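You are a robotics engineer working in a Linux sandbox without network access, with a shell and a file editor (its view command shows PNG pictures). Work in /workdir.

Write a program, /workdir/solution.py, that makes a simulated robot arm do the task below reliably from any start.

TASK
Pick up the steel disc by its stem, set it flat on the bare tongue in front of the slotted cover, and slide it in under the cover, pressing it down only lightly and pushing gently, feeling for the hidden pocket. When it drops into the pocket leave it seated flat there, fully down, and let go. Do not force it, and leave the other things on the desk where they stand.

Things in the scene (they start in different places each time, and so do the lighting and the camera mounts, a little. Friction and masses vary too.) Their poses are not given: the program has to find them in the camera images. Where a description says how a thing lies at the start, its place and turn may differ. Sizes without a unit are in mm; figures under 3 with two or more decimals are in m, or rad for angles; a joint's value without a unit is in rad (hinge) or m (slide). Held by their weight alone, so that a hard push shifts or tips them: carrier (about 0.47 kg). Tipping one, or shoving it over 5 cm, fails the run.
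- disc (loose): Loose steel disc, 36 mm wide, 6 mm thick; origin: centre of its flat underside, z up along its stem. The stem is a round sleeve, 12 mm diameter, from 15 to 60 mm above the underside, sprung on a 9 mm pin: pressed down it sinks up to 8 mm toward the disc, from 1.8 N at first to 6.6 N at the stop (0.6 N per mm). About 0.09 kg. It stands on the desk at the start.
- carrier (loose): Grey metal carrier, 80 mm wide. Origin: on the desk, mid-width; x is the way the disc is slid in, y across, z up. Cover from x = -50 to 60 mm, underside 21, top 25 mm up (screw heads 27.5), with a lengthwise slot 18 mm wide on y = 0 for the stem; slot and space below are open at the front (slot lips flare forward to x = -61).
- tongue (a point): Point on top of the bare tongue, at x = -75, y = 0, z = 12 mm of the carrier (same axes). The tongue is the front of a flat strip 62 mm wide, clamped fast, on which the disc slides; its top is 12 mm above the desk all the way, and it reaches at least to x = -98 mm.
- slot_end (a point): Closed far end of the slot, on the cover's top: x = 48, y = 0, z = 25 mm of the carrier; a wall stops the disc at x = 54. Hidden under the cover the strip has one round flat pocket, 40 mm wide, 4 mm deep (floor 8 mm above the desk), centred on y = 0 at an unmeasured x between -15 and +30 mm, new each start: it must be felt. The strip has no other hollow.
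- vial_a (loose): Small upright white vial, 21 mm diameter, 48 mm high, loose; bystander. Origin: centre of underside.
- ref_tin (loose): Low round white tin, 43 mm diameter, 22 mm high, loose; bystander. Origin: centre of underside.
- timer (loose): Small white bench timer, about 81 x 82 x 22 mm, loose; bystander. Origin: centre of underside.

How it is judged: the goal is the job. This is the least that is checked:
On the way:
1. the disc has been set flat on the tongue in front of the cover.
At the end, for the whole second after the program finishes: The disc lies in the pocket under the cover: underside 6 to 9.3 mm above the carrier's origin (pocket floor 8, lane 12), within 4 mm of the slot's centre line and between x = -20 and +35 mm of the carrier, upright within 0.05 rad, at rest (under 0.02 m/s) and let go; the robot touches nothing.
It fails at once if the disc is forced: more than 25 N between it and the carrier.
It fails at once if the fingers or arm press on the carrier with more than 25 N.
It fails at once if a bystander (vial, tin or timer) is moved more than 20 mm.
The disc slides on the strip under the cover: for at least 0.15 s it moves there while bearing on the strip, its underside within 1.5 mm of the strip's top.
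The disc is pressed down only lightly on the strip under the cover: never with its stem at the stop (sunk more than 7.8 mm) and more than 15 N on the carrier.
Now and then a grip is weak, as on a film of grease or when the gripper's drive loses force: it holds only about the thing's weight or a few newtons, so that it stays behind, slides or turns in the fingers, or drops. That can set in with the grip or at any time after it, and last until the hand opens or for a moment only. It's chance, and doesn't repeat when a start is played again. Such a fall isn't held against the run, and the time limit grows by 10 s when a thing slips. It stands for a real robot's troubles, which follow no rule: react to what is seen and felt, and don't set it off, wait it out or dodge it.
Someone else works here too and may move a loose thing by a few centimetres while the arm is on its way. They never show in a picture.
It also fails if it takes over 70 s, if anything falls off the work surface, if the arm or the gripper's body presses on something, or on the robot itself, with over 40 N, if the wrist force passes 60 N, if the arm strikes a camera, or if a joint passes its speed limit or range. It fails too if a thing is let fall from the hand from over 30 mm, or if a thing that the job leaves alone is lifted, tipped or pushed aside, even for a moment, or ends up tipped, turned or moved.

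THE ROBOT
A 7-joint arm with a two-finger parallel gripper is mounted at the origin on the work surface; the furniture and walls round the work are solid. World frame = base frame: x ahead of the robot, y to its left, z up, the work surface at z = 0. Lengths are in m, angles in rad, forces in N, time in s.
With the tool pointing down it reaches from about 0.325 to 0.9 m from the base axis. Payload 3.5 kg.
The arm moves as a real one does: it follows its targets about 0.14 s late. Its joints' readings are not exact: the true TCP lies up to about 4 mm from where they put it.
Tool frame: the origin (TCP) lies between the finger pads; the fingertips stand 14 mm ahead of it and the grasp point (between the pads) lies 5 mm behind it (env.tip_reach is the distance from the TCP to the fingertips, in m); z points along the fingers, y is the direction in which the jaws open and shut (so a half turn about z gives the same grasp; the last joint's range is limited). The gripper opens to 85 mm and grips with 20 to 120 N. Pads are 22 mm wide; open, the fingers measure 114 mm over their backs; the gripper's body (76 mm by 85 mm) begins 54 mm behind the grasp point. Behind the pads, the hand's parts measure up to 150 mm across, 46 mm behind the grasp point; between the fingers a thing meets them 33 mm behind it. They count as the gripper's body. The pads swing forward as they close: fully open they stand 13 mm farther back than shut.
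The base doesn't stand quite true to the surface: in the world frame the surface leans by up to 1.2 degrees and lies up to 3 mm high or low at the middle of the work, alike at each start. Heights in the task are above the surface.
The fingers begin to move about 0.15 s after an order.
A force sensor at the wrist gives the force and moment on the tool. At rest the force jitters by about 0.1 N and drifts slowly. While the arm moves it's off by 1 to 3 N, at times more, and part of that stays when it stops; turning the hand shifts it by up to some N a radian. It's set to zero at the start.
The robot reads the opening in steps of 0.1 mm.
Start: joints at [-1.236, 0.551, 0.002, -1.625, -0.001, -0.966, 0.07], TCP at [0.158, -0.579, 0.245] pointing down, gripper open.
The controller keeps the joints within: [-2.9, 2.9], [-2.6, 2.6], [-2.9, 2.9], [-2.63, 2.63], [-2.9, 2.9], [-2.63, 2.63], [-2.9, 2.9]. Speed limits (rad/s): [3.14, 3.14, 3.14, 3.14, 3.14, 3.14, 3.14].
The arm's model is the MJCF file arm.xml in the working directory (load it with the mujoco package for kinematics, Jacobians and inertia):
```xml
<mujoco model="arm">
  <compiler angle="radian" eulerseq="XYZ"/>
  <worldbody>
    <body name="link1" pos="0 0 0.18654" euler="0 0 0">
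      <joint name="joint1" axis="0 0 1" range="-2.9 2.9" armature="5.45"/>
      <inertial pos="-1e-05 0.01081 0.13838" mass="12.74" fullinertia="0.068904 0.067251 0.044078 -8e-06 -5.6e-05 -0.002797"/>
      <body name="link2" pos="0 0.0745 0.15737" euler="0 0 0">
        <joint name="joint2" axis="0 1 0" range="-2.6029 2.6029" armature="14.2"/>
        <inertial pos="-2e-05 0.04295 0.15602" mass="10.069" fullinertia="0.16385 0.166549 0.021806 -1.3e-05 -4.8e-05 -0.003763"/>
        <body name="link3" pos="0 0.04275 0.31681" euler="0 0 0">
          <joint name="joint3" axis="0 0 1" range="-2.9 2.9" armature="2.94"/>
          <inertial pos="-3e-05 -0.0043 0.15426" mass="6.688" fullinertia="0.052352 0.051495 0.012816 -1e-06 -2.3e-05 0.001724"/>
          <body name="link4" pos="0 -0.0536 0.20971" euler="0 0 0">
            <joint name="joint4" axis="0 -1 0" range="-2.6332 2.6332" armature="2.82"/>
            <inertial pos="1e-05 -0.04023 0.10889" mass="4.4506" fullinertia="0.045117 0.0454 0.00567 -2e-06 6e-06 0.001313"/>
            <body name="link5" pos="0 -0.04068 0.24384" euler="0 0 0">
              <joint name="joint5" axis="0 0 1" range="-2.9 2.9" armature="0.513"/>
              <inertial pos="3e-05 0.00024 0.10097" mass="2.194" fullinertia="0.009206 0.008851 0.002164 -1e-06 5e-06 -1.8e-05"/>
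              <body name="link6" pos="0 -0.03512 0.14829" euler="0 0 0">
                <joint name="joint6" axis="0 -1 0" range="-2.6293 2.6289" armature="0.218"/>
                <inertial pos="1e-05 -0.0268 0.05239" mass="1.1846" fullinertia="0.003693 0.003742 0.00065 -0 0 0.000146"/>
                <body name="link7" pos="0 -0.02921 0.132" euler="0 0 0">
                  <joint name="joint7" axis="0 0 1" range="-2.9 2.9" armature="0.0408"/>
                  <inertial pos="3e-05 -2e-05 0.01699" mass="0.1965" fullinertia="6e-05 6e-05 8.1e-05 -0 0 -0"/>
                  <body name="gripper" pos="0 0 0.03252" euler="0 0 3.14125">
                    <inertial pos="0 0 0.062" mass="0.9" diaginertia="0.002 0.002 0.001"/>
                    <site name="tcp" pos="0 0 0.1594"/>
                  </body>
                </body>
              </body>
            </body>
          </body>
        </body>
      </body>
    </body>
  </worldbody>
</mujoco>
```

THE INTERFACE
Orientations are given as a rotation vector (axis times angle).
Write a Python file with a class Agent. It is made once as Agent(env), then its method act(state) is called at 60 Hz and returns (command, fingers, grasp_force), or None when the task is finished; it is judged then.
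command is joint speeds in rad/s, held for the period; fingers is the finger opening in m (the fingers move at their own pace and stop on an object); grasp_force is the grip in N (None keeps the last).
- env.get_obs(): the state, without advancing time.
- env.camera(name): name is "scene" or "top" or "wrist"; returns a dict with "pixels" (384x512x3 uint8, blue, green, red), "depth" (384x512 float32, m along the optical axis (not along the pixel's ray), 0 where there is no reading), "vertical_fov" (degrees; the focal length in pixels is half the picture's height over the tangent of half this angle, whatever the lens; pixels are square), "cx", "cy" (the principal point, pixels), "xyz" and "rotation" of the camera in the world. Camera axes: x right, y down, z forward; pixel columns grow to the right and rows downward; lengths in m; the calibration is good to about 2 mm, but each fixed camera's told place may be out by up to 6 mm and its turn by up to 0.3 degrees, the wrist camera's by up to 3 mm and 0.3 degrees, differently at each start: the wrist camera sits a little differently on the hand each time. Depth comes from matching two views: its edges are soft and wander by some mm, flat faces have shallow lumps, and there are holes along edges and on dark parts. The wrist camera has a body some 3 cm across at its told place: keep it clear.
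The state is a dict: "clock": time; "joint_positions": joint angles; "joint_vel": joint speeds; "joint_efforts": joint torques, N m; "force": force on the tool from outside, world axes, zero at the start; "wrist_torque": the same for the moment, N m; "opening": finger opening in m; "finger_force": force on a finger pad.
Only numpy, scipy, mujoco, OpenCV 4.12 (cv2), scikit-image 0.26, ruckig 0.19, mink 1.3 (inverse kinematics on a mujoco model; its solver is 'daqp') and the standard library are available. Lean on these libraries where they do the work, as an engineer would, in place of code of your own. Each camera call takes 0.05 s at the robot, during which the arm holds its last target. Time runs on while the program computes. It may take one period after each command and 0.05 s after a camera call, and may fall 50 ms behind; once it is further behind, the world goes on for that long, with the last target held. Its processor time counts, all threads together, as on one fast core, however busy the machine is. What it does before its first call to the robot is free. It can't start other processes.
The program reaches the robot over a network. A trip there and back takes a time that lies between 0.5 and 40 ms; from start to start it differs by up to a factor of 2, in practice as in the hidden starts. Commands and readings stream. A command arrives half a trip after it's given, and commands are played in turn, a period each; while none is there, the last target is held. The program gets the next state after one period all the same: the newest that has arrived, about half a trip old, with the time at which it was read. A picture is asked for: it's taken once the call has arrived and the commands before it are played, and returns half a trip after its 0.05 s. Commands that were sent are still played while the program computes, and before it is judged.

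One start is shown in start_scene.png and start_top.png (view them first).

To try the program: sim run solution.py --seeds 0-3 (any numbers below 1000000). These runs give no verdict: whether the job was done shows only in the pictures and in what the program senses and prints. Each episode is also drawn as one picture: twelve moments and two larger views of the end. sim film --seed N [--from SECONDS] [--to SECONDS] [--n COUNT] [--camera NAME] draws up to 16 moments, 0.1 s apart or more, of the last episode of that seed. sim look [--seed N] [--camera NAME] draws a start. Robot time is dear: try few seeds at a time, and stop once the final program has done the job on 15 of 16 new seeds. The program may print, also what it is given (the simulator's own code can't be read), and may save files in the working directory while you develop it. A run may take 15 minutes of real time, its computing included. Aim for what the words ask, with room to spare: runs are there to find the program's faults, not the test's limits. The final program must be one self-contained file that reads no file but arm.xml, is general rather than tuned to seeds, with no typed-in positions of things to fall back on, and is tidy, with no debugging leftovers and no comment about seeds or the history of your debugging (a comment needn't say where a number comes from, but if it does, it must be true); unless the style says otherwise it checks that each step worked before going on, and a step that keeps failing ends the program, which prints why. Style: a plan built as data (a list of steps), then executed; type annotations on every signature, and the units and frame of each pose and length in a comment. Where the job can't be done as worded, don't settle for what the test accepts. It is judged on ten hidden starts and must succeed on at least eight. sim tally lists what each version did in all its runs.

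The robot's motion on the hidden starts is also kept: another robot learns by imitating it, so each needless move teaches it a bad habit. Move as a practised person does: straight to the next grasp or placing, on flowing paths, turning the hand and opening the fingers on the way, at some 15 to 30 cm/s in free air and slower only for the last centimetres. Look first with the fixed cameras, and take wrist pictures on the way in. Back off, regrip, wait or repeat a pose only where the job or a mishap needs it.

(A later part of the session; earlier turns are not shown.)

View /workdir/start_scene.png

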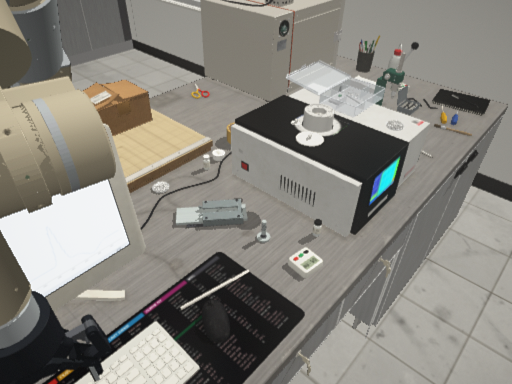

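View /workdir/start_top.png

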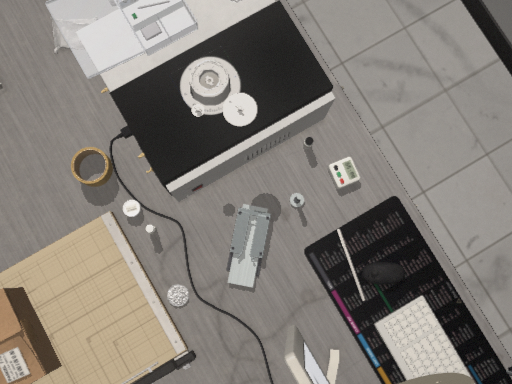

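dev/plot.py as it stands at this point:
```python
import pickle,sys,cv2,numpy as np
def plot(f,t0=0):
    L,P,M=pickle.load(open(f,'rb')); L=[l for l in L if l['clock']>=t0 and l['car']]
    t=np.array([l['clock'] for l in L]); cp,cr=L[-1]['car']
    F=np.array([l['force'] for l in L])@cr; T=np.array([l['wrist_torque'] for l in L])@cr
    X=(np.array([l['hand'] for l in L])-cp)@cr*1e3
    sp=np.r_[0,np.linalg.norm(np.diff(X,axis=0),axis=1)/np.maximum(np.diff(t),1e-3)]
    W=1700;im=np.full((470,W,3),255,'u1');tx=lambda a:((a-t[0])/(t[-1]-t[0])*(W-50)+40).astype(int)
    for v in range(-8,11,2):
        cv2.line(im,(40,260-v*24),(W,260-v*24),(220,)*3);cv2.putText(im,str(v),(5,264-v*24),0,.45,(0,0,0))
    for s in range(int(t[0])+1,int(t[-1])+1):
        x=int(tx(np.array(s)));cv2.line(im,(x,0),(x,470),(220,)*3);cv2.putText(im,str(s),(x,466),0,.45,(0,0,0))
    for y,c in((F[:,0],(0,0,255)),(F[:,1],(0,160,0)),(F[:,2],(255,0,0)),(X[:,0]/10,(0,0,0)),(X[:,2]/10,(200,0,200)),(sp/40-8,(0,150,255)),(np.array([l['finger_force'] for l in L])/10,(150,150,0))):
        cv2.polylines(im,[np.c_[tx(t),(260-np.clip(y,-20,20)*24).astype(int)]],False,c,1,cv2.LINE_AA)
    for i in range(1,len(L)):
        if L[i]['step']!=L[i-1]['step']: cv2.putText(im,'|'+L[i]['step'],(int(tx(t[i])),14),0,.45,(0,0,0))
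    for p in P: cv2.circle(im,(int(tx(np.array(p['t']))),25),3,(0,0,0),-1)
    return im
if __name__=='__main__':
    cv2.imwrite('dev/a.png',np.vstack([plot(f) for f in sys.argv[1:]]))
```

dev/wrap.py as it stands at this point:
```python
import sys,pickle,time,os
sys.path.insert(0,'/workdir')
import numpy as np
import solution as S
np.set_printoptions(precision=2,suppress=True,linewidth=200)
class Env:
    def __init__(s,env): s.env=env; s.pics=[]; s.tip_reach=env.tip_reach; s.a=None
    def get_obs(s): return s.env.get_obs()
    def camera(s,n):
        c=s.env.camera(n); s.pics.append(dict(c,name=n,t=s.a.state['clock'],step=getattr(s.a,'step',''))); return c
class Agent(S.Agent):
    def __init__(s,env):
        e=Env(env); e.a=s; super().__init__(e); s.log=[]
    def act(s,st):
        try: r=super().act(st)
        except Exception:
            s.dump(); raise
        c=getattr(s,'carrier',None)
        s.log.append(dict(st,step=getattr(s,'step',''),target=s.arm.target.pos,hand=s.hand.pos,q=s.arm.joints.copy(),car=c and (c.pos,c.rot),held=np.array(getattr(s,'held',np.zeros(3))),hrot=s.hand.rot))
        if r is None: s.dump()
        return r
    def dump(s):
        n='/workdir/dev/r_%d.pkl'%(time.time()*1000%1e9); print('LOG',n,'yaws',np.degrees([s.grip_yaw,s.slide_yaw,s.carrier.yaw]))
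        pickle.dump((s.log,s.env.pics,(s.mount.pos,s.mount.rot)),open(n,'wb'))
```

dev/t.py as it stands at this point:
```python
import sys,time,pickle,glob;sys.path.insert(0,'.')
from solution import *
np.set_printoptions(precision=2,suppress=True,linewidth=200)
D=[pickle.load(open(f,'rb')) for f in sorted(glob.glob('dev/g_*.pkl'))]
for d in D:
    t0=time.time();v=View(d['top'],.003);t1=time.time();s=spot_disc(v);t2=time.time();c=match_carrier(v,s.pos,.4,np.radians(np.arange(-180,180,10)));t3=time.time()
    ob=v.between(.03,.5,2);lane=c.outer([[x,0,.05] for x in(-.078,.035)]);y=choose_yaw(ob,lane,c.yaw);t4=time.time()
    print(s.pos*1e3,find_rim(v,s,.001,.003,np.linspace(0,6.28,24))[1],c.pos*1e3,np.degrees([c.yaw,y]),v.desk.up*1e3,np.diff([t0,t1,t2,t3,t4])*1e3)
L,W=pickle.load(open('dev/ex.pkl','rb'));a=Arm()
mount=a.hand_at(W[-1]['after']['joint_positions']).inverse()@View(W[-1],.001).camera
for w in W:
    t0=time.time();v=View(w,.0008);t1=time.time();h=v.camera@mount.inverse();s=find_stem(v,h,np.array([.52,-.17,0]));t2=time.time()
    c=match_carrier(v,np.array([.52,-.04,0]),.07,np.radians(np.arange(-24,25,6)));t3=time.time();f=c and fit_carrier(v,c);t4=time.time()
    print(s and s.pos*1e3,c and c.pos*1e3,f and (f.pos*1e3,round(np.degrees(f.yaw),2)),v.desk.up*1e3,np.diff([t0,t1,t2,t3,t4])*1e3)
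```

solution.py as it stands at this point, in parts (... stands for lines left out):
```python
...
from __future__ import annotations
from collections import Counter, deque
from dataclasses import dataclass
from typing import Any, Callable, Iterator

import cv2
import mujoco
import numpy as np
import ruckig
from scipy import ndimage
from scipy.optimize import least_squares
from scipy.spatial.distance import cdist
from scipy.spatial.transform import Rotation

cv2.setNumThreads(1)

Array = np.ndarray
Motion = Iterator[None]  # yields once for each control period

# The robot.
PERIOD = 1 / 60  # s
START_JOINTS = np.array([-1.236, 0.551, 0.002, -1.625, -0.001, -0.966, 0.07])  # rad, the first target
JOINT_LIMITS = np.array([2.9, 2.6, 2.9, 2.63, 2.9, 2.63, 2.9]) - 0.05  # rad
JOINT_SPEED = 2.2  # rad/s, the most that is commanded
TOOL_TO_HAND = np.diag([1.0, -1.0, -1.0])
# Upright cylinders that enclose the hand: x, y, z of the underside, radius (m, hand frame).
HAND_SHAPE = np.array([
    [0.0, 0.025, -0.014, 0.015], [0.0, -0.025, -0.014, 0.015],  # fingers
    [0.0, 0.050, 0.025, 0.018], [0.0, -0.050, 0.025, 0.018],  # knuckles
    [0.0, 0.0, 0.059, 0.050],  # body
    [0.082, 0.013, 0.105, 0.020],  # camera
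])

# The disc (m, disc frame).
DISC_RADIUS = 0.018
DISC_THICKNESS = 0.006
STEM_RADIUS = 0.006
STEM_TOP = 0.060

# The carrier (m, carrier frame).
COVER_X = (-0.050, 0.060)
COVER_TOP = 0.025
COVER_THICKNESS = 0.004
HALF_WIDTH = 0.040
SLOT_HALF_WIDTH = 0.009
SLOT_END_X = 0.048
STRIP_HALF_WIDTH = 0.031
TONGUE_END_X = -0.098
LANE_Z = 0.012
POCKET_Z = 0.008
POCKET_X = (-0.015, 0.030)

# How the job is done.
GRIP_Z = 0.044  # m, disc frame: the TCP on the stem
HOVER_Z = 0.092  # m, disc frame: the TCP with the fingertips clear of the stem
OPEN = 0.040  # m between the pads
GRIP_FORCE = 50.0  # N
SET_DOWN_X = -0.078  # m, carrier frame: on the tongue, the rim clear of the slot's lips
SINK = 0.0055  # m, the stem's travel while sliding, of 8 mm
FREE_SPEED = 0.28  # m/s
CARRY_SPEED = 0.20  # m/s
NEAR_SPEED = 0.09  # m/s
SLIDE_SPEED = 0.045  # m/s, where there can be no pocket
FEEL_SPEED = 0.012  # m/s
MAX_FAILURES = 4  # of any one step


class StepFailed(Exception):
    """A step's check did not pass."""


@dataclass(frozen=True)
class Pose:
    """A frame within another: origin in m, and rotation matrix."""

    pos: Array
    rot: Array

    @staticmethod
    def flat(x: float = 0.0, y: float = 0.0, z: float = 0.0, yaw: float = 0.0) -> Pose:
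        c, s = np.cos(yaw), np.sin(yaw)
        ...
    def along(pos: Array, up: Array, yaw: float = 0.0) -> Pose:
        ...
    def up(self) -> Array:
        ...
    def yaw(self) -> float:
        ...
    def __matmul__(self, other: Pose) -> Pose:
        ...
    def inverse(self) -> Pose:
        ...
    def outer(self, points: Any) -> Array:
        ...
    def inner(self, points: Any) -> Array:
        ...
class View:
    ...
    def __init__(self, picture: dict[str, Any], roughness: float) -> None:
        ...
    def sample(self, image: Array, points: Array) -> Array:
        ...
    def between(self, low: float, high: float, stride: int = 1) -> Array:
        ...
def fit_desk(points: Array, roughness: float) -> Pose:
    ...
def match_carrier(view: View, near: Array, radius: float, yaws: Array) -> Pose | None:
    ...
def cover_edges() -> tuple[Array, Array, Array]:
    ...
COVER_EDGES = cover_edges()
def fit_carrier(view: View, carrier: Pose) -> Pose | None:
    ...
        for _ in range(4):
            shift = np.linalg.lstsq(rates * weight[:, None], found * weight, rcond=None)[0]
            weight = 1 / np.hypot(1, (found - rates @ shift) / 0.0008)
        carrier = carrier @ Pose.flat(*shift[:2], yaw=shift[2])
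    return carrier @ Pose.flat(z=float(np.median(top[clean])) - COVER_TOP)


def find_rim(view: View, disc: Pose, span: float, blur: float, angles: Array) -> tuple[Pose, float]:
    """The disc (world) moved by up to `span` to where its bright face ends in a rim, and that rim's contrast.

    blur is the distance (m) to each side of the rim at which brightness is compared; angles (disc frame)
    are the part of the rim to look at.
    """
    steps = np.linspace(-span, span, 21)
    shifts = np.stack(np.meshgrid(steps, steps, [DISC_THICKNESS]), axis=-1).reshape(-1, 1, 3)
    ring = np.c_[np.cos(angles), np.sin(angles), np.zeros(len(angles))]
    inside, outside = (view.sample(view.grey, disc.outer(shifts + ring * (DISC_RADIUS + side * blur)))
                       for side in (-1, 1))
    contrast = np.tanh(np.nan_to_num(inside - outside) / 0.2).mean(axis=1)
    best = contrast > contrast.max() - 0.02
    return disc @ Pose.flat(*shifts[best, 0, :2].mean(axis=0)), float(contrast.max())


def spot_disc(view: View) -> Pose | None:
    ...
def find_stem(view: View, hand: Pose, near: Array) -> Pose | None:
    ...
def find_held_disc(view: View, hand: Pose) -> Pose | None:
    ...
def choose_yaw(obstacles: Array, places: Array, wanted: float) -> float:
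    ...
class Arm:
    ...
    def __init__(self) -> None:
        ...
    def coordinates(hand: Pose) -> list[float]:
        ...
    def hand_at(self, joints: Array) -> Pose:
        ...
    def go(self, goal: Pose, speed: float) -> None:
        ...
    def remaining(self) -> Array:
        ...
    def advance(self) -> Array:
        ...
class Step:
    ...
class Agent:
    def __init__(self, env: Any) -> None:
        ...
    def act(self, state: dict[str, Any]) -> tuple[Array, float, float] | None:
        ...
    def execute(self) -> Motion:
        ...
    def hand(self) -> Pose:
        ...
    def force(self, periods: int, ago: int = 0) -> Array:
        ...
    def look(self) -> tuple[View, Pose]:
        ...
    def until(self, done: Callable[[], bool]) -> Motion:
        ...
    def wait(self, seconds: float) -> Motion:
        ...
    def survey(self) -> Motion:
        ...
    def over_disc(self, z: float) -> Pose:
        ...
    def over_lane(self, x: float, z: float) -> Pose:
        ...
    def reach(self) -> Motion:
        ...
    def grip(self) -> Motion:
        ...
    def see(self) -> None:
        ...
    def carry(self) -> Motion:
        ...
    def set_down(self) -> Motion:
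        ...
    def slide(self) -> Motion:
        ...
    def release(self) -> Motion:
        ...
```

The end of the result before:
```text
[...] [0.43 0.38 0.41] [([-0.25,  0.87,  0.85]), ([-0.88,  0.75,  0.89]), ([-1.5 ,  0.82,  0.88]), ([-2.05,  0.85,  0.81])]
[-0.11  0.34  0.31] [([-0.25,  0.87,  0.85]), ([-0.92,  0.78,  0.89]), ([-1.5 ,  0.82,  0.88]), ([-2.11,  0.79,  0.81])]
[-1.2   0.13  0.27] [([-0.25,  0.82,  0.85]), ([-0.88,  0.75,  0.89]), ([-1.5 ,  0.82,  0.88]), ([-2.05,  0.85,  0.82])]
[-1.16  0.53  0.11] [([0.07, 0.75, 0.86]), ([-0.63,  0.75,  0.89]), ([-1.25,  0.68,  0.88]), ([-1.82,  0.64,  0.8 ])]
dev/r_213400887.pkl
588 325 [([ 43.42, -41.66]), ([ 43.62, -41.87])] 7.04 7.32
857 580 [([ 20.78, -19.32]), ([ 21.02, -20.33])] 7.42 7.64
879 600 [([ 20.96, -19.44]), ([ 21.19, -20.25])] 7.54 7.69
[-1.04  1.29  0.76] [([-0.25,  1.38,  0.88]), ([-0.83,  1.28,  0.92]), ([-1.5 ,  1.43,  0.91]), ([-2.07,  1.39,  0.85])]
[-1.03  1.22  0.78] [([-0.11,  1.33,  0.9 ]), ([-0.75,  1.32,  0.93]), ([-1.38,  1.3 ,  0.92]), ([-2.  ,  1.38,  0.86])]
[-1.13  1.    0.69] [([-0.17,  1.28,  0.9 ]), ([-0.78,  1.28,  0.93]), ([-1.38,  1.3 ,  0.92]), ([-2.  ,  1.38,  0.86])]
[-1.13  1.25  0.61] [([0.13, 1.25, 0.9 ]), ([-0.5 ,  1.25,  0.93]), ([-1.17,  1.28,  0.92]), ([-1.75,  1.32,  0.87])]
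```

```bash
cd /workdir; python - <<'E'
s=open('solution.py').read()
a=s.index("def find_rim(")
head=s[:a]
head=head.replace("import ruckig\n","").replace("from scipy.optimize import least_squares\n","")
head=head.replace("STEM_RADIUS = 0.006\n","HUB_RADIUS = 0.0082  # the dark collar at the stem's foot, measured in wrist pictures\nSTEM_RADIUS = 0.006\n")
i,j=head.index("# How the job is done."),head.index("class StepFailed")
head=head[:i]+'''# How the job is done.
GRIP_Z = 0.044  # m, disc frame: the TCP on the stem
HOVER_Z = 0.095  # m, disc frame: the TCP with the fingertips clear of the stem
SEARCH_Z = 0.17  # m, desk frame: the TCP when looking for a lost disc
CARRY_Z = 0.040  # m, desk frame: the underside of the carried disc, clear of the cover's screws
SET_DOWN_X = -0.078  # m, carrier frame: on the tongue, the rim clear of the slot's lips
FEEL_X = (POCKET_X[0] - 0.006, POCKET_X[1] + 0.004)  # m, carrier frame: the stretch that is felt along
SINK = 0.0055  # m that the stem is pressed down while sliding: more than the pocket's depth, short of the stop
OPEN = 0.036  # m between the pads
GRIP_FORCE = 50.0  # N
PRESS_FORCE = 3.0  # N, the least that shows the spring is loaded
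DROP_FORCE = 1.4  # N, the fall that counts as a drop; a whole one eases the spring by 2.4 N
BUMP_FORCE = 8.0  # N
FREE_SPEED = 0.28  # m/s
CARRY_SPEED = 0.20  # m/s
NEAR_SPEED = 0.10  # m/s
SLIDE_SPEED = 0.05  # m/s, where there can be no pocket
TOUCH_SPEED = 0.024  # m/s
FEEL_SPEED = 0.012  # m/s
MAX_FAILURES = 4  # of any one step


'''+head[j:]
head=head.replace('TOOL_TO_HAND =','ACCELERATION = 0.8  # m/s^2 along a path\nTOOL_TO_HAND =')
tail='''def find_circle(view: View, disc: Pose, radius: float, blur: float, span: float, arc: float) -> tuple[Pose, float]:
    """The disc (world) shifted by up to `span` (m) to fit a circle on its face, and the circle's contrast (0 to 1).

    Brightness is compared `blur` (m) inside and outside `radius` (m); a negative blur finds a dark circle.
    Only the part within `arc` (rad) of the disc's x axis is looked at.
    """
    steps = np.linspace(-span, span, 41)
    shifts = np.stack(np.meshgrid(steps, steps, [DISC_THICKNESS]), axis=-1).reshape(-1, 1, 3)
    angles = np.linspace(-arc, arc, 24)
    ring = np.c_[np.cos(angles), np.sin(angles), np.zeros(len(angles))]
    bright, dark = (view.sample(view.grey, disc.outer(shifts + ring * (radius + side * blur))) for side in (-1, 1))
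    contrast = np.tanh(np.nan_to_num(bright - dark) / 0.25).mean(axis=1)
    best = contrast > contrast.max() - 0.02
    return disc @ Pose.flat(*shifts[best, 0, :2].mean(axis=0)), float(contrast.max())


def spot_disc(view: View) -> Pose | None:
    """The disc (world) from afar: a narrow peak in the relief with a bright ring about its foot."""
    relief = cv2.blur(np.nan_to_num(view.height, nan=0.01), (3, 3))
    ground = cv2.morphologyEx(relief, cv2.MORPH_OPEN, np.ones((13, 13), np.uint8))
    labels, _ = ndimage.label((relief - ground > 0.018) & (relief < 0.085) & (np.abs(ground) < 0.02))
    best_contrast, best = 0.3, None
    for label, box in enumerate(ndimage.find_objects(labels), 1):
        points = view.points[box][(labels[box] == label) & np.isfinite(view.height[box])]
        if len(points) >= 4:
            guess = view.desk @ Pose.flat(*view.desk.inner(points.mean(axis=0))[:2])
            disc, contrast = find_circle(view, guess, DISC_RADIUS, 0.003, 0.012, 3.0)
            if contrast > best_contrast:
                best_contrast, best = contrast, disc
    return best


def find_stem(view: View, hand: Pose, near: Array, radius: float) -> Pose | None:
    """The standing disc (world) in a wrist picture: the slim stem nearest to `near`, within `radius` (m, world)."""
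    points = view.between(0.034, 0.095)
    x, y, z = hand.inner(points).T
    own = (z > 0.032) | ((z > -0.018) & (np.abs(y) > 0.012) & (np.abs(x) < 0.03))
    points = view.desk.inner(points[~own & (np.linalg.norm(points[:, :2] - near[:2], axis=1) < radius)])
    if len(points) < 20:
        return None
    cells = tuple(((points[:, :2] - points[:, :2].min(axis=0)) / 0.002).astype(int).T)
    count = np.zeros(np.max(cells, axis=1) + 1)
    np.add.at(count, cells, 1)
    labels, total = ndimage.label(ndimage.binary_dilation(count >= 3))
    stems = []
    for label in range(1, total + 1):
        blob = points[labels[cells] == label]
        top = np.percentile(blob[:, 2], 90)
        cap = blob[blob[:, 2] > top - 0.002]
        cap_radius = np.sqrt(2 * cap[:, :2].var(axis=0).sum())
        if len(cap) >= 15 and top > STEM_TOP - 0.005 and 0.003 < cap_radius < STEM_RADIUS + 0.002:
            stems.append(view.desk @ Pose.flat(*cap[:, :2].mean(axis=0), np.median(cap[:, 2]) - STEM_TOP))
    return min(stems, key=lambda stem: np.linalg.norm(stem.pos - near), default=None)


def find_pads(view: View, hand: Pose) -> float:
    """The y (m, hand frame) at which the wrist camera sees the middle between the wide-open pads."""
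    x, y, z = hand.inner(view.between(0.1, 0.5)).T
    y = y[(np.abs(x) < 0.02) & (np.abs(z) < 0.012) & (np.abs(y) < 0.06)]
    if min((y > 0).sum(), (y < 0).sum()) < 50:
        return 0.0
    return float(np.percentile(y[y > 0], 15) + np.percentile(y[y < 0], 85)) / 2


def find_face(view: View, hand: Pose, held: Array, below: float) -> Pose | None:
    """The held disc (world), last known at `held` (m, hand frame), moved up or down to where its face is seen.

    Points higher than `below` (m above the desk) are left out.
    """
    x, y, z = (hand.inner(view.between(-0.01, below)) - held).T
    radius = np.hypot(x, y)
    face = z[(x > 0) & (radius > 0.0095) & (radius < 0.015) & (z < 0.024)]
    if len(face) < 15 or np.mean(np.abs(face - np.median(face)) < 0.002) < 0.5:
        return None
    return hand @ Pose.flat(*held[:2], held[2] + np.median(face) - DISC_THICKNESS)


def find_hub(view: View, disc: Pose) -> Pose | None:
    """The held disc (world), finely: centred on the dark collar on its face."""
    disc, contrast = find_circle(view, disc, HUB_RADIUS, -0.0007, 0.005, 1.7)
    return disc if contrast > 0.6 else None


def choose_yaw(obstacles: Array, places: Array, wanted: float) -> float:
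    """The hand's yaw (world) next to `wanted` that keeps it clear of obstacles with its TCP at `places` (m, world)."""
    obstacles = obstacles[cdist(obstacles[:, :2], places[:, :2]).min(axis=1) < 0.16]
    yaws = wanted + np.radians(np.arange(-55, 31, 5))
    room = np.full(len(yaws), 0.025)  # m; more than this is not needed
    for x, y, z, radius in HAND_SHAPE:
        tall = obstacles[obstacles[:, 2] > places[:, 2].min() + z - 0.005, :2]
        for i, yaw in enumerate(yaws if len(tall) else []):
            centres = places[:, :2] + Pose.flat(yaw=yaw).outer([x, y, 0.0])[:2]
            room[i] = min(room[i], cdist(tall, centres).min() - radius)
    return float(yaws[np.argmax(room - 0.005 * np.abs(yaws - wanted))])


# ---------------------------------------------------------------- moving

Leg = tuple[Pose, float]  # a hand pose (world), and the speed (m/s) on the way to it


class Arm:
    """Leads the hand through waypoints that may change at any time.

    A lead point runs along the straight legs; the target is its moving average, which rounds the
    corners and never overshoots.
    """

    WINDOW = np.hanning(20)[1:-1] / np.hanning(20).sum()
    LENGTHS = np.array([1.0, 1.0, 1.0, 0.3, 0.3, 0.15])  # m of path that each coordinate's unit counts as

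    def __init__(self) -> None:
        self.model = mujoco.MjModel.from_xml_path("arm.xml")
        self.data = mujoco.MjData(self.model)
        self.joints = START_JOINTS.copy()  # rad, the controller's target
        self.target = self.hand_at(self.joints)  # world
        self.halt()

    @staticmethod
    def coordinates(hand: Pose) -> Array:
        """Position (m), the x and y of the up axis, and yaw (rad), all in the world frame."""
        return np.array([*hand.pos, *hand.up[:2], hand.yaw])

    @property
    def arrived(self) -> bool:
        return not self.legs and np.abs(self.trail[0] - self.trail[-1]).max() < 1e-9

    def hand_at(self, joints: Array) -> Pose:
        """The hand (world) at these joint angles (rad)."""
        self.data.qpos[:] = joints
        mujoco.mj_kinematics(self.model, self.data)
        return Pose(self.data.site_xpos[0].copy(), self.data.site_xmat[0].reshape(3, 3) @ TOOL_TO_HAND)

    def follow(self, *legs: Leg) -> None:
        """Replace the waypoints ahead."""
        self.legs = [(self.coordinates(hand), speed) for hand, speed in legs]

    def halt(self) -> None:
        """Hold the present target."""
        self.legs: list[tuple[Array, float]] = []
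        self.speed = 0.0  # m/s, of the lead point
        self.trail = deque([self.coordinates(self.target)] * len(self.WINDOW), maxlen=len(self.WINDOW))

    def lead(self) -> Array:
        """The lead point's coordinates one period on."""
        point, time = self.trail[-1], PERIOD
        while self.legs and time > 0:
            goal, speed = self.legs[0]
            onward = self.legs[1][1] if len(self.legs) > 1 else 0.005
            length = np.linalg.norm((goal - point) * self.LENGTHS)
            self.speed = min(speed, self.speed + ACCELERATION * time, np.sqrt(onward ** 2 + 2 * ACCELERATION * length))
            if self.speed * time < length:
                return point + (goal - point) * self.speed * time / length
            point, time = self.legs.pop(0)[0], time - length / self.speed
        if not self.legs:
            self.speed = 0.0
        return point

    def advance(self) -> Array:
        """The joint speeds (rad/s) for the next period."""
        self.trail.append(self.lead())
        *pos, up_x, up_y, yaw = self.WINDOW @ np.array(self.trail)
        self.target = Pose.along(np.array(pos), np.array([up_x, up_y, np.sqrt(1 - up_x ** 2 - up_y ** 2)]), yaw)
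        joints, jacobian = self.joints.copy(), np.zeros((6, 7))
        for _ in range(2):
            hand = self.hand_at(joints)
            mujoco.mj_comPos(self.model, self.data)
            mujoco.mj_jacSite(self.model, self.data, jacobian[:3], jacobian[3:], 0)
            jacobian[:, 2] = 0  # the third joint stays put, which keeps the elbow up
            error = np.r_[self.target.pos - hand.pos, Rotation.from_matrix(self.target.rot @ hand.rot.T).as_rotvec()]
            joints += jacobian.T @ np.linalg.solve(jacobian @ jacobian.T + 1e-5 * np.eye(6), error)
        speeds = (np.clip(joints, -JOINT_LIMITS, JOINT_LIMITS) - self.joints) / PERIOD
        speeds /= max(1.0, np.abs(speeds).max() / JOINT_SPEED)
        self.joints += speeds * PERIOD
        return speeds


# ---------------------------------------------------------------- the job


@dataclass(frozen=True)
class Step:
    """One step of the plan; its action raises StepFailed unless it worked."""

    name: str
    action: Callable[[], Motion]
    on_failure: str  # the step to go on from
    needed: Callable[[], bool] = lambda: True


class Agent:
    state: dict[str, Any]
    mount: Pose  # the wrist camera, hand frame
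    pads: Array  # m, hand frame: where the disc belongs, as the wrist camera sees it
    held: Array  # m, hand frame: where the disc is while it is held
    disc: Pose  # world: where the disc last stood, or is being set down
    carrier: Pose  # world
    obstacles: Array  # m, world: points on the tall things around the work
    grip_yaw: float  # rad, world
    slide_yaw: float  # rad, world

    def __init__(self, env: Any) -> None:
        self.env = env
        self.arm = Arm()
        self.fingers = 0.085  # m
        self.forces: deque[Array] = deque(maxlen=40)  # N, world
        self.tare = np.zeros(3)  # N, world
        self.lost = False  # whether the disc has to be freed and found again
        self.plan = [
            Step("survey", self.survey, on_failure="survey"),
            Step("let go", self.let_go, on_failure="let go", needed=lambda: self.lost),
            Step("search", self.search, on_failure="search", needed=lambda: self.lost),
            Step("reach", self.reach, on_failure="let go"),
            Step("grip", self.grip, on_failure="let go"),
            Step("lift", self.lift, on_failure="let go", needed=lambda: not self.in_lane()),
            Step("carry", self.carry, on_failure="let go", needed=lambda: not self.in_lane()),
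            Step("press", self.press, on_failure="let go"),
            Step("slide", self.slide, on_failure="let go"),
            Step("release", self.release, on_failure="let go"),
        ]
        self.run = self.execute()

    def act(self, state: dict[str, Any]) -> tuple[Array, float, float] | None:
        self.state = state
        self.forces.append(np.asarray(state["force"]))
        try:
            next(self.run)
        except StopIteration:
            return None
        return self.arm.advance(), self.fingers, GRIP_FORCE

    def execute(self) -> Motion:
        names = [step.name for step in self.plan]
        failures: Counter[str] = Counter()
        index = 0
        while index < len(self.plan):
            step = self.plan[index]
            index += 1
            try:
                if step.needed():
                    yield from step.action()
            except StepFailed as why:
                self.arm.halt()
                failures[step.name] += 1
                print(f"{self.state['clock']:.1f} s: '{step.name}' failed: {why}")
                if failures[step.name] >= MAX_FAILURES:
                    print(f"Giving up: '{step.name}' failed {MAX_FAILURES} times.")
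                    return
                self.lost = step.name != "survey"
                index = names.index(step.on_failure)
                yield
        print(f"{self.state['clock']:.1f} s: the disc is seated in the pocket.")

    # Senses.

    @property
    def hand(self) -> Pose:
        """The hand (world) by the joint readings."""
        return self.arm.hand_at(self.state["joint_positions"])

    def force(self, periods: int, ago: int = 0) -> Array:
        """The mean force on the hand (N, world) over some periods that ended `ago` periods back."""
        return np.mean(list(self.forces)[::-1][ago:ago + periods], axis=0) - self.tare

    def gripping(self) -> bool:
        return 0.006 < self.state["opening"] < 0.016

    def in_lane(self) -> bool:
        """Whether the disc stands on the strip, in line with the slot."""
        x, y, z = self.carrier.inner(self.disc.pos)
        return SET_DOWN_X - 0.004 < x < SLOT_END_X and abs(y) < 0.005 and POCKET_Z - 0.002 < z < LANE_Z + 0.002

    def lane_x(self) -> float:
        """How far in the held disc is (m, carrier frame)."""
        return float(self.carrier.inner(self.hand.outer(self.held))[0])

    def look(self) -> tuple[View, Pose]:
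        """A wrist picture, and the hand (world) when it was taken."""
        view = View(self.env.camera("wrist"), 0.0008)
        return view, view.camera @ self.mount.inverse()

    def see_carrier(self, view: View) -> bool:
        """Update the carrier from a wrist picture; False if too little of it shows."""
        rough = match_carrier(view, self.carrier.pos, 0.07, self.carrier.yaw + np.radians(np.arange(-30, 31, 6)))
        carrier = rough and fit_carrier(view, rough)
        if carrier is None:
            return False
        moved = np.linalg.norm(carrier.pos - self.carrier.pos) > 0.015
        self.carrier = carrier
        if moved:
            self.choose_slide_yaw()
        return True

    def see_disc(self, view: View, hand: Pose, radius: float) -> bool:
        """Update the standing disc from a wrist picture; False if it is not within `radius` (m) of its last place."""
        disc = find_stem(view, hand, self.disc.pos, radius)
        if disc is None:
            return False
        moved = np.linalg.norm(disc.pos - self.disc.pos) > 0.015
        self.disc = disc
        if moved or self.in_lane():
            self.choose_grip_yaw()
        return True

    def see_held_disc(self, view: View, hand: Pose) -> Array:
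        """The disc (m, hand frame) as it hangs from the fingers."""
        face = find_face(view, hand, self.held, 0.12)
        disc = face and find_hub(view, face)
        if disc is None:
            raise StepFailed("the disc does not hang upright in the fingers")
        return hand.inner(disc.pos)

    # Poses and waiting.

    def choose_slide_yaw(self) -> None:
        lane = self.carrier.outer([[x, 0.0, LANE_Z + GRIP_Z - SINK] for x in (SET_DOWN_X, FEEL_X[1])])
        self.slide_yaw = choose_yaw(self.obstacles, lane, self.carrier.yaw)

    def choose_grip_yaw(self) -> None:
        place = self.disc.outer([[0.0, 0.0, GRIP_Z]])
        self.grip_yaw = self.slide_yaw if self.in_lane() else choose_yaw(self.obstacles, place, self.slide_yaw)

    def over_disc(self, z: float) -> Pose:
        """The hand (world) that holds the disc z (m) above where it stands."""
        return Pose.along(self.disc.outer([0.0, 0.0, z]), self.disc.up, self.grip_yaw) @ Pose.flat(*-self.held)

    def over_lane(self, x: float, z: float) -> Pose:
        """The hand (world) that holds the disc at x, z (m, carrier frame) on the slot's centre line."""
        return Pose.along(self.carrier.outer([x, 0.0, z]), self.carrier.up, self.slide_yaw) @ Pose.flat(*-self.held)

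    def within(self, distance: float, goal: Pose) -> Callable[[], bool]:
        """The test that the arm's target is within `distance` (m) of `goal` (world)."""
        return lambda: np.linalg.norm(self.arm.target.pos - goal.pos) < distance

    def move(self, until: Callable[[], bool] = lambda: False) -> Motion:
        """Go on along the path until the test holds or the path ends, ready to stop at a bump."""
        while not (until() or self.arm.arrived):
            yield
            if np.linalg.norm(self.force(4)) > BUMP_FORCE:
                raise StepFailed("the hand met something")

    def wait(self, seconds: float, until: Callable[[], bool] = lambda: False) -> Motion:
        for _ in range(round(seconds / PERIOD)):
            if until():
                return
            yield

    # The steps.

    def survey(self) -> Motion:
        """Find the disc, the carrier and the tall things around them with the top camera."""
        top, wrist = View(self.env.camera("top"), 0.003), View(self.env.camera("wrist"), 0.002)
        self.mount = self.hand.inverse() @ wrist.camera
        self.pads = np.array([0.0, find_pads(wrist, self.hand), -GRIP_Z])
        disc = spot_disc(top)
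        carrier = disc and match_carrier(top, disc.pos, 0.4, np.radians(np.arange(-180, 180, 12)))
        carrier = carrier and match_carrier(top, carrier.pos, 0.012, carrier.yaw + np.radians(np.arange(-8, 9, 2)))
        if carrier is None:
            raise StepFailed(f"the top camera does not show the {'carrier' if disc else 'disc'}")
        self.disc, self.carrier = disc, carrier
        points = top.between(0.03, 0.5, 2)
        on_disc = np.linalg.norm(disc.inner(points)[:, :2], axis=1) < 0.025
        on_carrier = (np.abs(carrier.inner(points)) < [0.075, 0.055, 0.045]).all(axis=1)
        self.obstacles = points[~on_disc & ~on_carrier]
        self.choose_slide_yaw()
        self.choose_grip_yaw()
        yield

    def reach(self) -> Motion:
        """Bring the open fingers round the stem, correcting by wrist pictures on the way in."""
        self.fingers, self.held = OPEN, self.pads
        rise = HOVER_Z - GRIP_Z
        if np.linalg.norm(self.over_disc(0.0).inner(self.hand.pos)[:2]) > 0.006:
            if self.over_disc(rise).inner(self.hand.pos)[2] < -0.005:
                self.arm.follow((self.arm.target @ Pose.flat(z=rise), NEAR_SPEED))
                yield from self.move(lambda: not self.arm.legs)
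            for distance, last in ((0.09, False), (0.012, True), (0.012, True)):
                self.arm.follow((self.over_disc(rise), FREE_SPEED), (self.over_disc(0.0), NEAR_SPEED))
                yield from self.move(self.within(distance, self.over_disc(rise - 0.006)))
                expected = self.disc.pos
                seen = self.see_disc(*self.look(), 0.12)
                if last and not seen:
                    raise StepFailed("the disc is not where it was")
                if last and np.linalg.norm(self.disc.pos - expected) < 0.006:
                    break
                if last:
                    self.arm.halt()
        self.arm.follow((self.over_disc(0.0), NEAR_SPEED))
        yield from self.move(self.within(0.002, self.over_disc(0.0)))

    def grip(self) -> Motion:
        self.fingers = 0.0
        yield from self.wait(1.2, lambda: self.state["opening"] < 0.018)
        self.tare = self.tare + self.force(8)
        yield from self.wait(0.4, lambda: self.state["finger_force"] > 0.5 * GRIP_FORCE)
        yield from self.wait(0.05)
        if not self.gripping():
            raise StepFailed("the fingers did not close on the stem")

    def carry_height(self) -> float:
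        """The height (m, carrier frame) at which the disc clears all that stands on its way to the tongue."""
        way = np.linspace(self.disc.pos, self.carrier.outer([SET_DOWN_X, 0.0, 0.0]), 30)
        beneath = self.obstacles[cdist(self.obstacles[:, :2], way[:, :2]).min(axis=1) < DISC_RADIUS + 0.01]
        return float(np.max(self.carrier.inner(beneath)[:, 2] + 0.015, initial=CARRY_Z))

    def lift(self) -> Motion:
        """Start off upward, and see that the disc comes along."""
        height = self.carry_height()
        self.arm.follow((self.over_disc(height - self.carrier.inner(self.disc.pos)[2]), NEAR_SPEED),
                        (self.over_lane(SET_DOWN_X, height), CARRY_SPEED))
        yield from self.move(lambda: self.over_disc(0.0).inner(self.hand.pos)[2] > 0.005)
        self.held = self.see_held_disc(*self.look())
        if self.held[2] < -GRIP_Z - 0.003:
            raise StepFailed("the stem slipped in the fingers")

    def carry(self) -> Motion:
        """Take the disc over the tongue, and find the carrier afresh on the way in."""
        height = self.carry_height()
        for distance in (0.04, 0.004, 0.004):
            goal = self.over_lane(SET_DOWN_X, height)
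            near = self.within(distance, goal)
            yield from self.move(lambda: near() or not self.gripping())
            if not self.gripping():
                self.disc = Pose(self.hand.outer(self.held), self.disc.rot)
                raise StepFailed("the disc fell from the fingers")
            view, hand = self.look()
            seen = self.see_carrier(view)
            self.held = self.see_held_disc(view, hand)
            self.arm.follow((self.over_lane(SET_DOWN_X, height), CARRY_SPEED))
            if seen and np.linalg.norm(self.over_lane(SET_DOWN_X, height).pos - goal.pos) < 0.015:
                self.arm.follow((self.over_lane(SET_DOWN_X, height), CARRY_SPEED),
                                (self.over_lane(SET_DOWN_X, LANE_Z + 0.008), NEAR_SPEED),
                                (self.over_lane(SET_DOWN_X, LANE_Z), TOUCH_SPEED))
                self.disc = self.carrier @ Pose.flat(SET_DOWN_X, 0.0, LANE_Z)
                self.grip_yaw = self.slide_yaw
                yield from self.move(lambda: len(self.arm.legs) < 2)
                return
        raise StepFailed("the wrist camera does not show the carrier")

    def press(self) -> Motion:
        """Set the disc flat on the strip, load the stem's spring, and line the disc up with the slot."""
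        self.arm.follow((self.over_disc(-SINK), TOUCH_SPEED))
        yield from self.move(lambda: self.force(3)[2] > 1.5)
        early = self.over_disc(0.0).inner(self.hand.pos)[2]
        if early > 0.001:  # the disc hangs lower than it did, or has met something
            self.arm.halt()
            self.arm.follow((self.over_disc(early - SINK + 0.001), TOUCH_SPEED))
        yield from self.move()
        yield from self.wait(0.1)
        view, hand = self.look()
        if self.force(6)[2] < PRESS_FORCE:
            raise StepFailed("the stem's spring did not take up the load")
        if not self.see_carrier(view):
            raise StepFailed("the wrist camera does not show the carrier")
        face = self.face_on_strip(view, hand)
        disc = find_hub(view, face) or face
        if abs(hand.inner(disc.pos)[0] - self.held[0]) > 0.004:
            raise StepFailed("the stem turned in the fingers")
        self.disc, self.held = disc, self.arm.target.inner(disc.pos)
        if not self.in_lane():
            raise StepFailed("the disc is not on the strip in line with the slot")

    def face_on_strip(self, view: View, hand: Pose) -> Pose:
        """The held disc (world), at the height at which it shows below the cover."""
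        face = find_face(view, hand, self.held, self.carrier.pos[2] - view.desk.outer(
            [*view.desk.inner(self.carrier.pos)[:2], 0.0])[2] + COVER_TOP - COVER_THICKNESS)
        if face is None:
            raise StepFailed("the disc is not seen lying on the strip")
        return face

    def slide(self) -> Motion:
        """Slide in until the spring is felt to ease, as the disc drops; feel back once if it never does."""
        if self.carrier.inner(self.disc.pos)[2] < POCKET_Z + 0.002:
            return
        pressed = self.force(6)[2]

        def eased() -> bool:
            before = self.force(20, ago=8)[2] if self.lane_x() > FEEL_X[0] + 0.002 else -np.inf
            return self.force(4)[2] < max(before - DROP_FORCE, pressed - 1.5 * DROP_FORCE)

        for end in (FEEL_X[1], FEEL_X[0]):
            arrived = False
            while not arrived:
                stops = [(SET_DOWN_X + 0.005, TOUCH_SPEED), (FEEL_X[0] - 0.002, SLIDE_SPEED)]
                stops = [stop for stop in stops if stop[0] > self.lane_x()] + [(end, FEEL_SPEED)]
                self.arm.follow(*[(self.over_lane(x, LANE_Z), speed) for x, speed in stops])
                yield from self.wait(0.1)
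                try:
                    yield from self.move(eased)
                finally:
                    self.disc = self.carrier @ Pose.flat(self.lane_x(), 0.0, LANE_Z)
                arrived = self.arm.arrived
                self.arm.halt()
                yield from self.wait(0.1)
                view, hand = self.look()
                self.see_carrier(view)
                self.disc = self.face_on_strip(view, hand)
                if self.carrier.inner(self.disc.pos)[2] < POCKET_Z + 0.0025:
                    return
                if self.force(6)[2] < pressed - DROP_FORCE:
                    raise StepFailed("the stem slipped in the fingers")
        raise StepFailed("no pocket was felt")

    def release(self) -> Motion:
        """Open, rise clear of the stem, and see that it stands as low as it does in the pocket."""
        self.fingers = OPEN
        yield from self.wait(0.8, lambda: self.state["opening"] > 0.018)
        self.arm.follow((self.arm.target @ Pose.flat(z=HOVER_Z - GRIP_Z + 0.01), CARRY_SPEED))
        yield from self.move()
        view, hand = self.look()
        self.see_carrier(view)
        if not self.see_disc(view, hand, 0.03):
            raise StepFailed("the stem is not seen")
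        if not self.in_lane() or abs(self.carrier.inner(self.disc.pos)[2] - POCKET_Z) > 0.0018:
            raise StepFailed("the disc is not down in the pocket")

    def let_go(self) -> Motion:
        """After a mishap: put the disc down where it last stood, if it is still held, and open."""
        yield from self.wait(0.2)
        above = self.over_disc(0.0).inner(self.hand.pos)[2]
        if self.gripping() and above > 0.001:
            self.arm.follow((self.over_disc(above), NEAR_SPEED), (self.over_disc(0.0), TOUCH_SPEED))
            yield from self.wait(8.0, lambda: self.arm.arrived or (len(self.arm.legs) < 2 and self.force(4)[2] > 2.0))
            self.arm.halt()
        self.fingers = OPEN
        yield from self.wait(1.0, lambda: self.state["opening"] > OPEN - 0.002)
        yield from self.wait(0.2)
        self.tare = self.tare + self.force(8)

    def search(self) -> Motion:
        """Find the disc again: from where the hand is, or else from higher up."""
        view, hand = self.look()
        self.see_carrier(view)
        if not self.see_disc(view, hand, 0.1):
            self.arm.follow((self.arm.target @ Pose.flat(z=SEARCH_Z - view.desk.inner(hand.pos)[2]), CARRY_SPEED))
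            yield from self.move()
            if not self.see_disc(*self.look(), 0.25):
                raise StepFailed("no standing disc is in sight")
        self.lost = False
'''
open('solution.py','w').write(head+tail)
w=open('dev/wrap.py').read()
w=w.replace("super().__init__(e); s.log=[]","""super().__init__(e); s.log=[]
        def mk(st):
            def f():
                s.step=st.name
                yield from st.action()
                if st.name in('press','slide','release'): print('  %s %.2f'%(st.name,s.state['clock']),s.carrier.inner(s.disc.pos)*1e3,'held',s.held*1e3,'F',s.force(6),'car',s.carrier.pos*1e3)
            return dataclasses.replace(st,action=f)
        s.plan=[mk(st) for st in s.plan]""").replace("import sys,","import dataclasses,sys,")
open('dev/wrap.py','w').write(w)
E
mkdir -p dev/old; mv dev/r_*.pkl dev/old; sim run dev/wrap.py --seeds 3-6; python dev/plot.py dev/r_*.pkl
```

View /workdir/dev/a.png

```text
seed 3: ran (13.13 s, 0.22 s of it while the program computed)
  peaks (forces smoothed over 0.04 s; joint_speed as a share of its limit): {'wrist_N': 4.74, 'joint_speed': 0.15}; upsets: ['disc was moved 25 mm at 1.9 s']
  printed:
    2.8 s: 'reach' failed: the disc is not where it was
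      press 7.97 [-77.44  -1.78  11.85] held [ -0.25   1.73 -38.73] F [ 0.63 -0.9   4.59] car [520.36   1.45   2.15]
      slide 10.62 [-10.43   1.19   8.06] held [ -0.25   1.73 -38.73] F [-0.53 -0.14  2.18] car [520.87   0.14   1.96]
      release 11.74 [-10.13   0.59   7.74] held [ -0.25   1.73 -38.73] F [0.46 0.03 0.88] car [520.99  -0.41   1.89]
    11.7 s: the disc is seated in the pocket.
    LOG /workdir/dev/r_213768295.pkl yaws [-37.   -37.    -0.33]
seed 4: ran (14.73 s, 0.22 s of it while the program computed)
  peaks (forces smoothed over 0.04 s; joint_speed as a share of its limit): {'wrist_N': 4.92, 'joint_speed': 0.17}
  printed:
      press 7.66 [-77.35  -1.48  11.93] held [ -0.16   2.13 -38.5 ] F [ 0.33 -0.34  4.93] car [503.09   1.85  -1.8 ]
      slide 12.22 [13.05  1.9   8.11] held [ -0.16   2.13 -38.5 ] F [-0.61  0.4   2.87] car [502.93  -0.22  -2.  ]
      release 13.34 [13.4   1.18  7.61] held [ -0.16   2.13 -38.5 ] F [-0.28  0.89  1.52] car [503.11  -0.85  -2.01]
    13.3 s: the disc is seated in the pocket.
    LOG /workdir/dev/r_213769129.pkl yaws [-32.   -32.   -11.52]
seed 5: stopped at 6.48 s: the arm or the gripper's body pressed on something with over 40 N (gripper body on calorimeter_c3) (6.48 s, 0.24 s of it while the program computed)
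  peaks (forces smoothed over 0.04 s; joint_speed as a share of its limit): {'wrist_N': 32.39, 'joint_speed': 0.16}
  printed:
    3.5 s: 'reach' failed: the hand met something
    4.8 s: 'reach' failed: the hand met something
    5.6 s: 'reach' failed: the hand met something
seed 6: ran (15.22 s, 0.27 s of it while the program computed)
  peaks (forces smoothed over 0.04 s; joint_speed as a share of its limit): {'wrist_N': 4.69, 'joint_speed': 0.16}
  printed:
      press 7.15 [-78.1   -1.72  11.83] held [ -0.13   0.71 -38.64] F [0.41 0.17 4.54] car [521.52 -48.82   2.75]
      slide 12.69 [24.87  1.88  8.09] held [ -0.13   0.71 -38.64] F [-0.67 -0.22  2.42] car [521.21 -51.1    2.72]
      release 13.82 [26.23  1.5   7.77] held [ -0.13   0.71 -38.64] F [ 0.62 -0.22  1.6 ] car [521.33 -51.51   2.39]
    13.8 s: the disc is seated in the pocket.
    LOG /workdir/dev/r_213769042.pkl yaws [-22.   -22.    -0.96]
seed 3 drawn, picture: /workdir/pics/film_16_3.png
seed 4 drawn, picture: /workdir/pics/film_16_4.png
seed 5 drawn, picture: /workdir/pics/film_16_5.png
seed 6 drawn, picture: /workdir/pics/film_16_6.png
4 run
```

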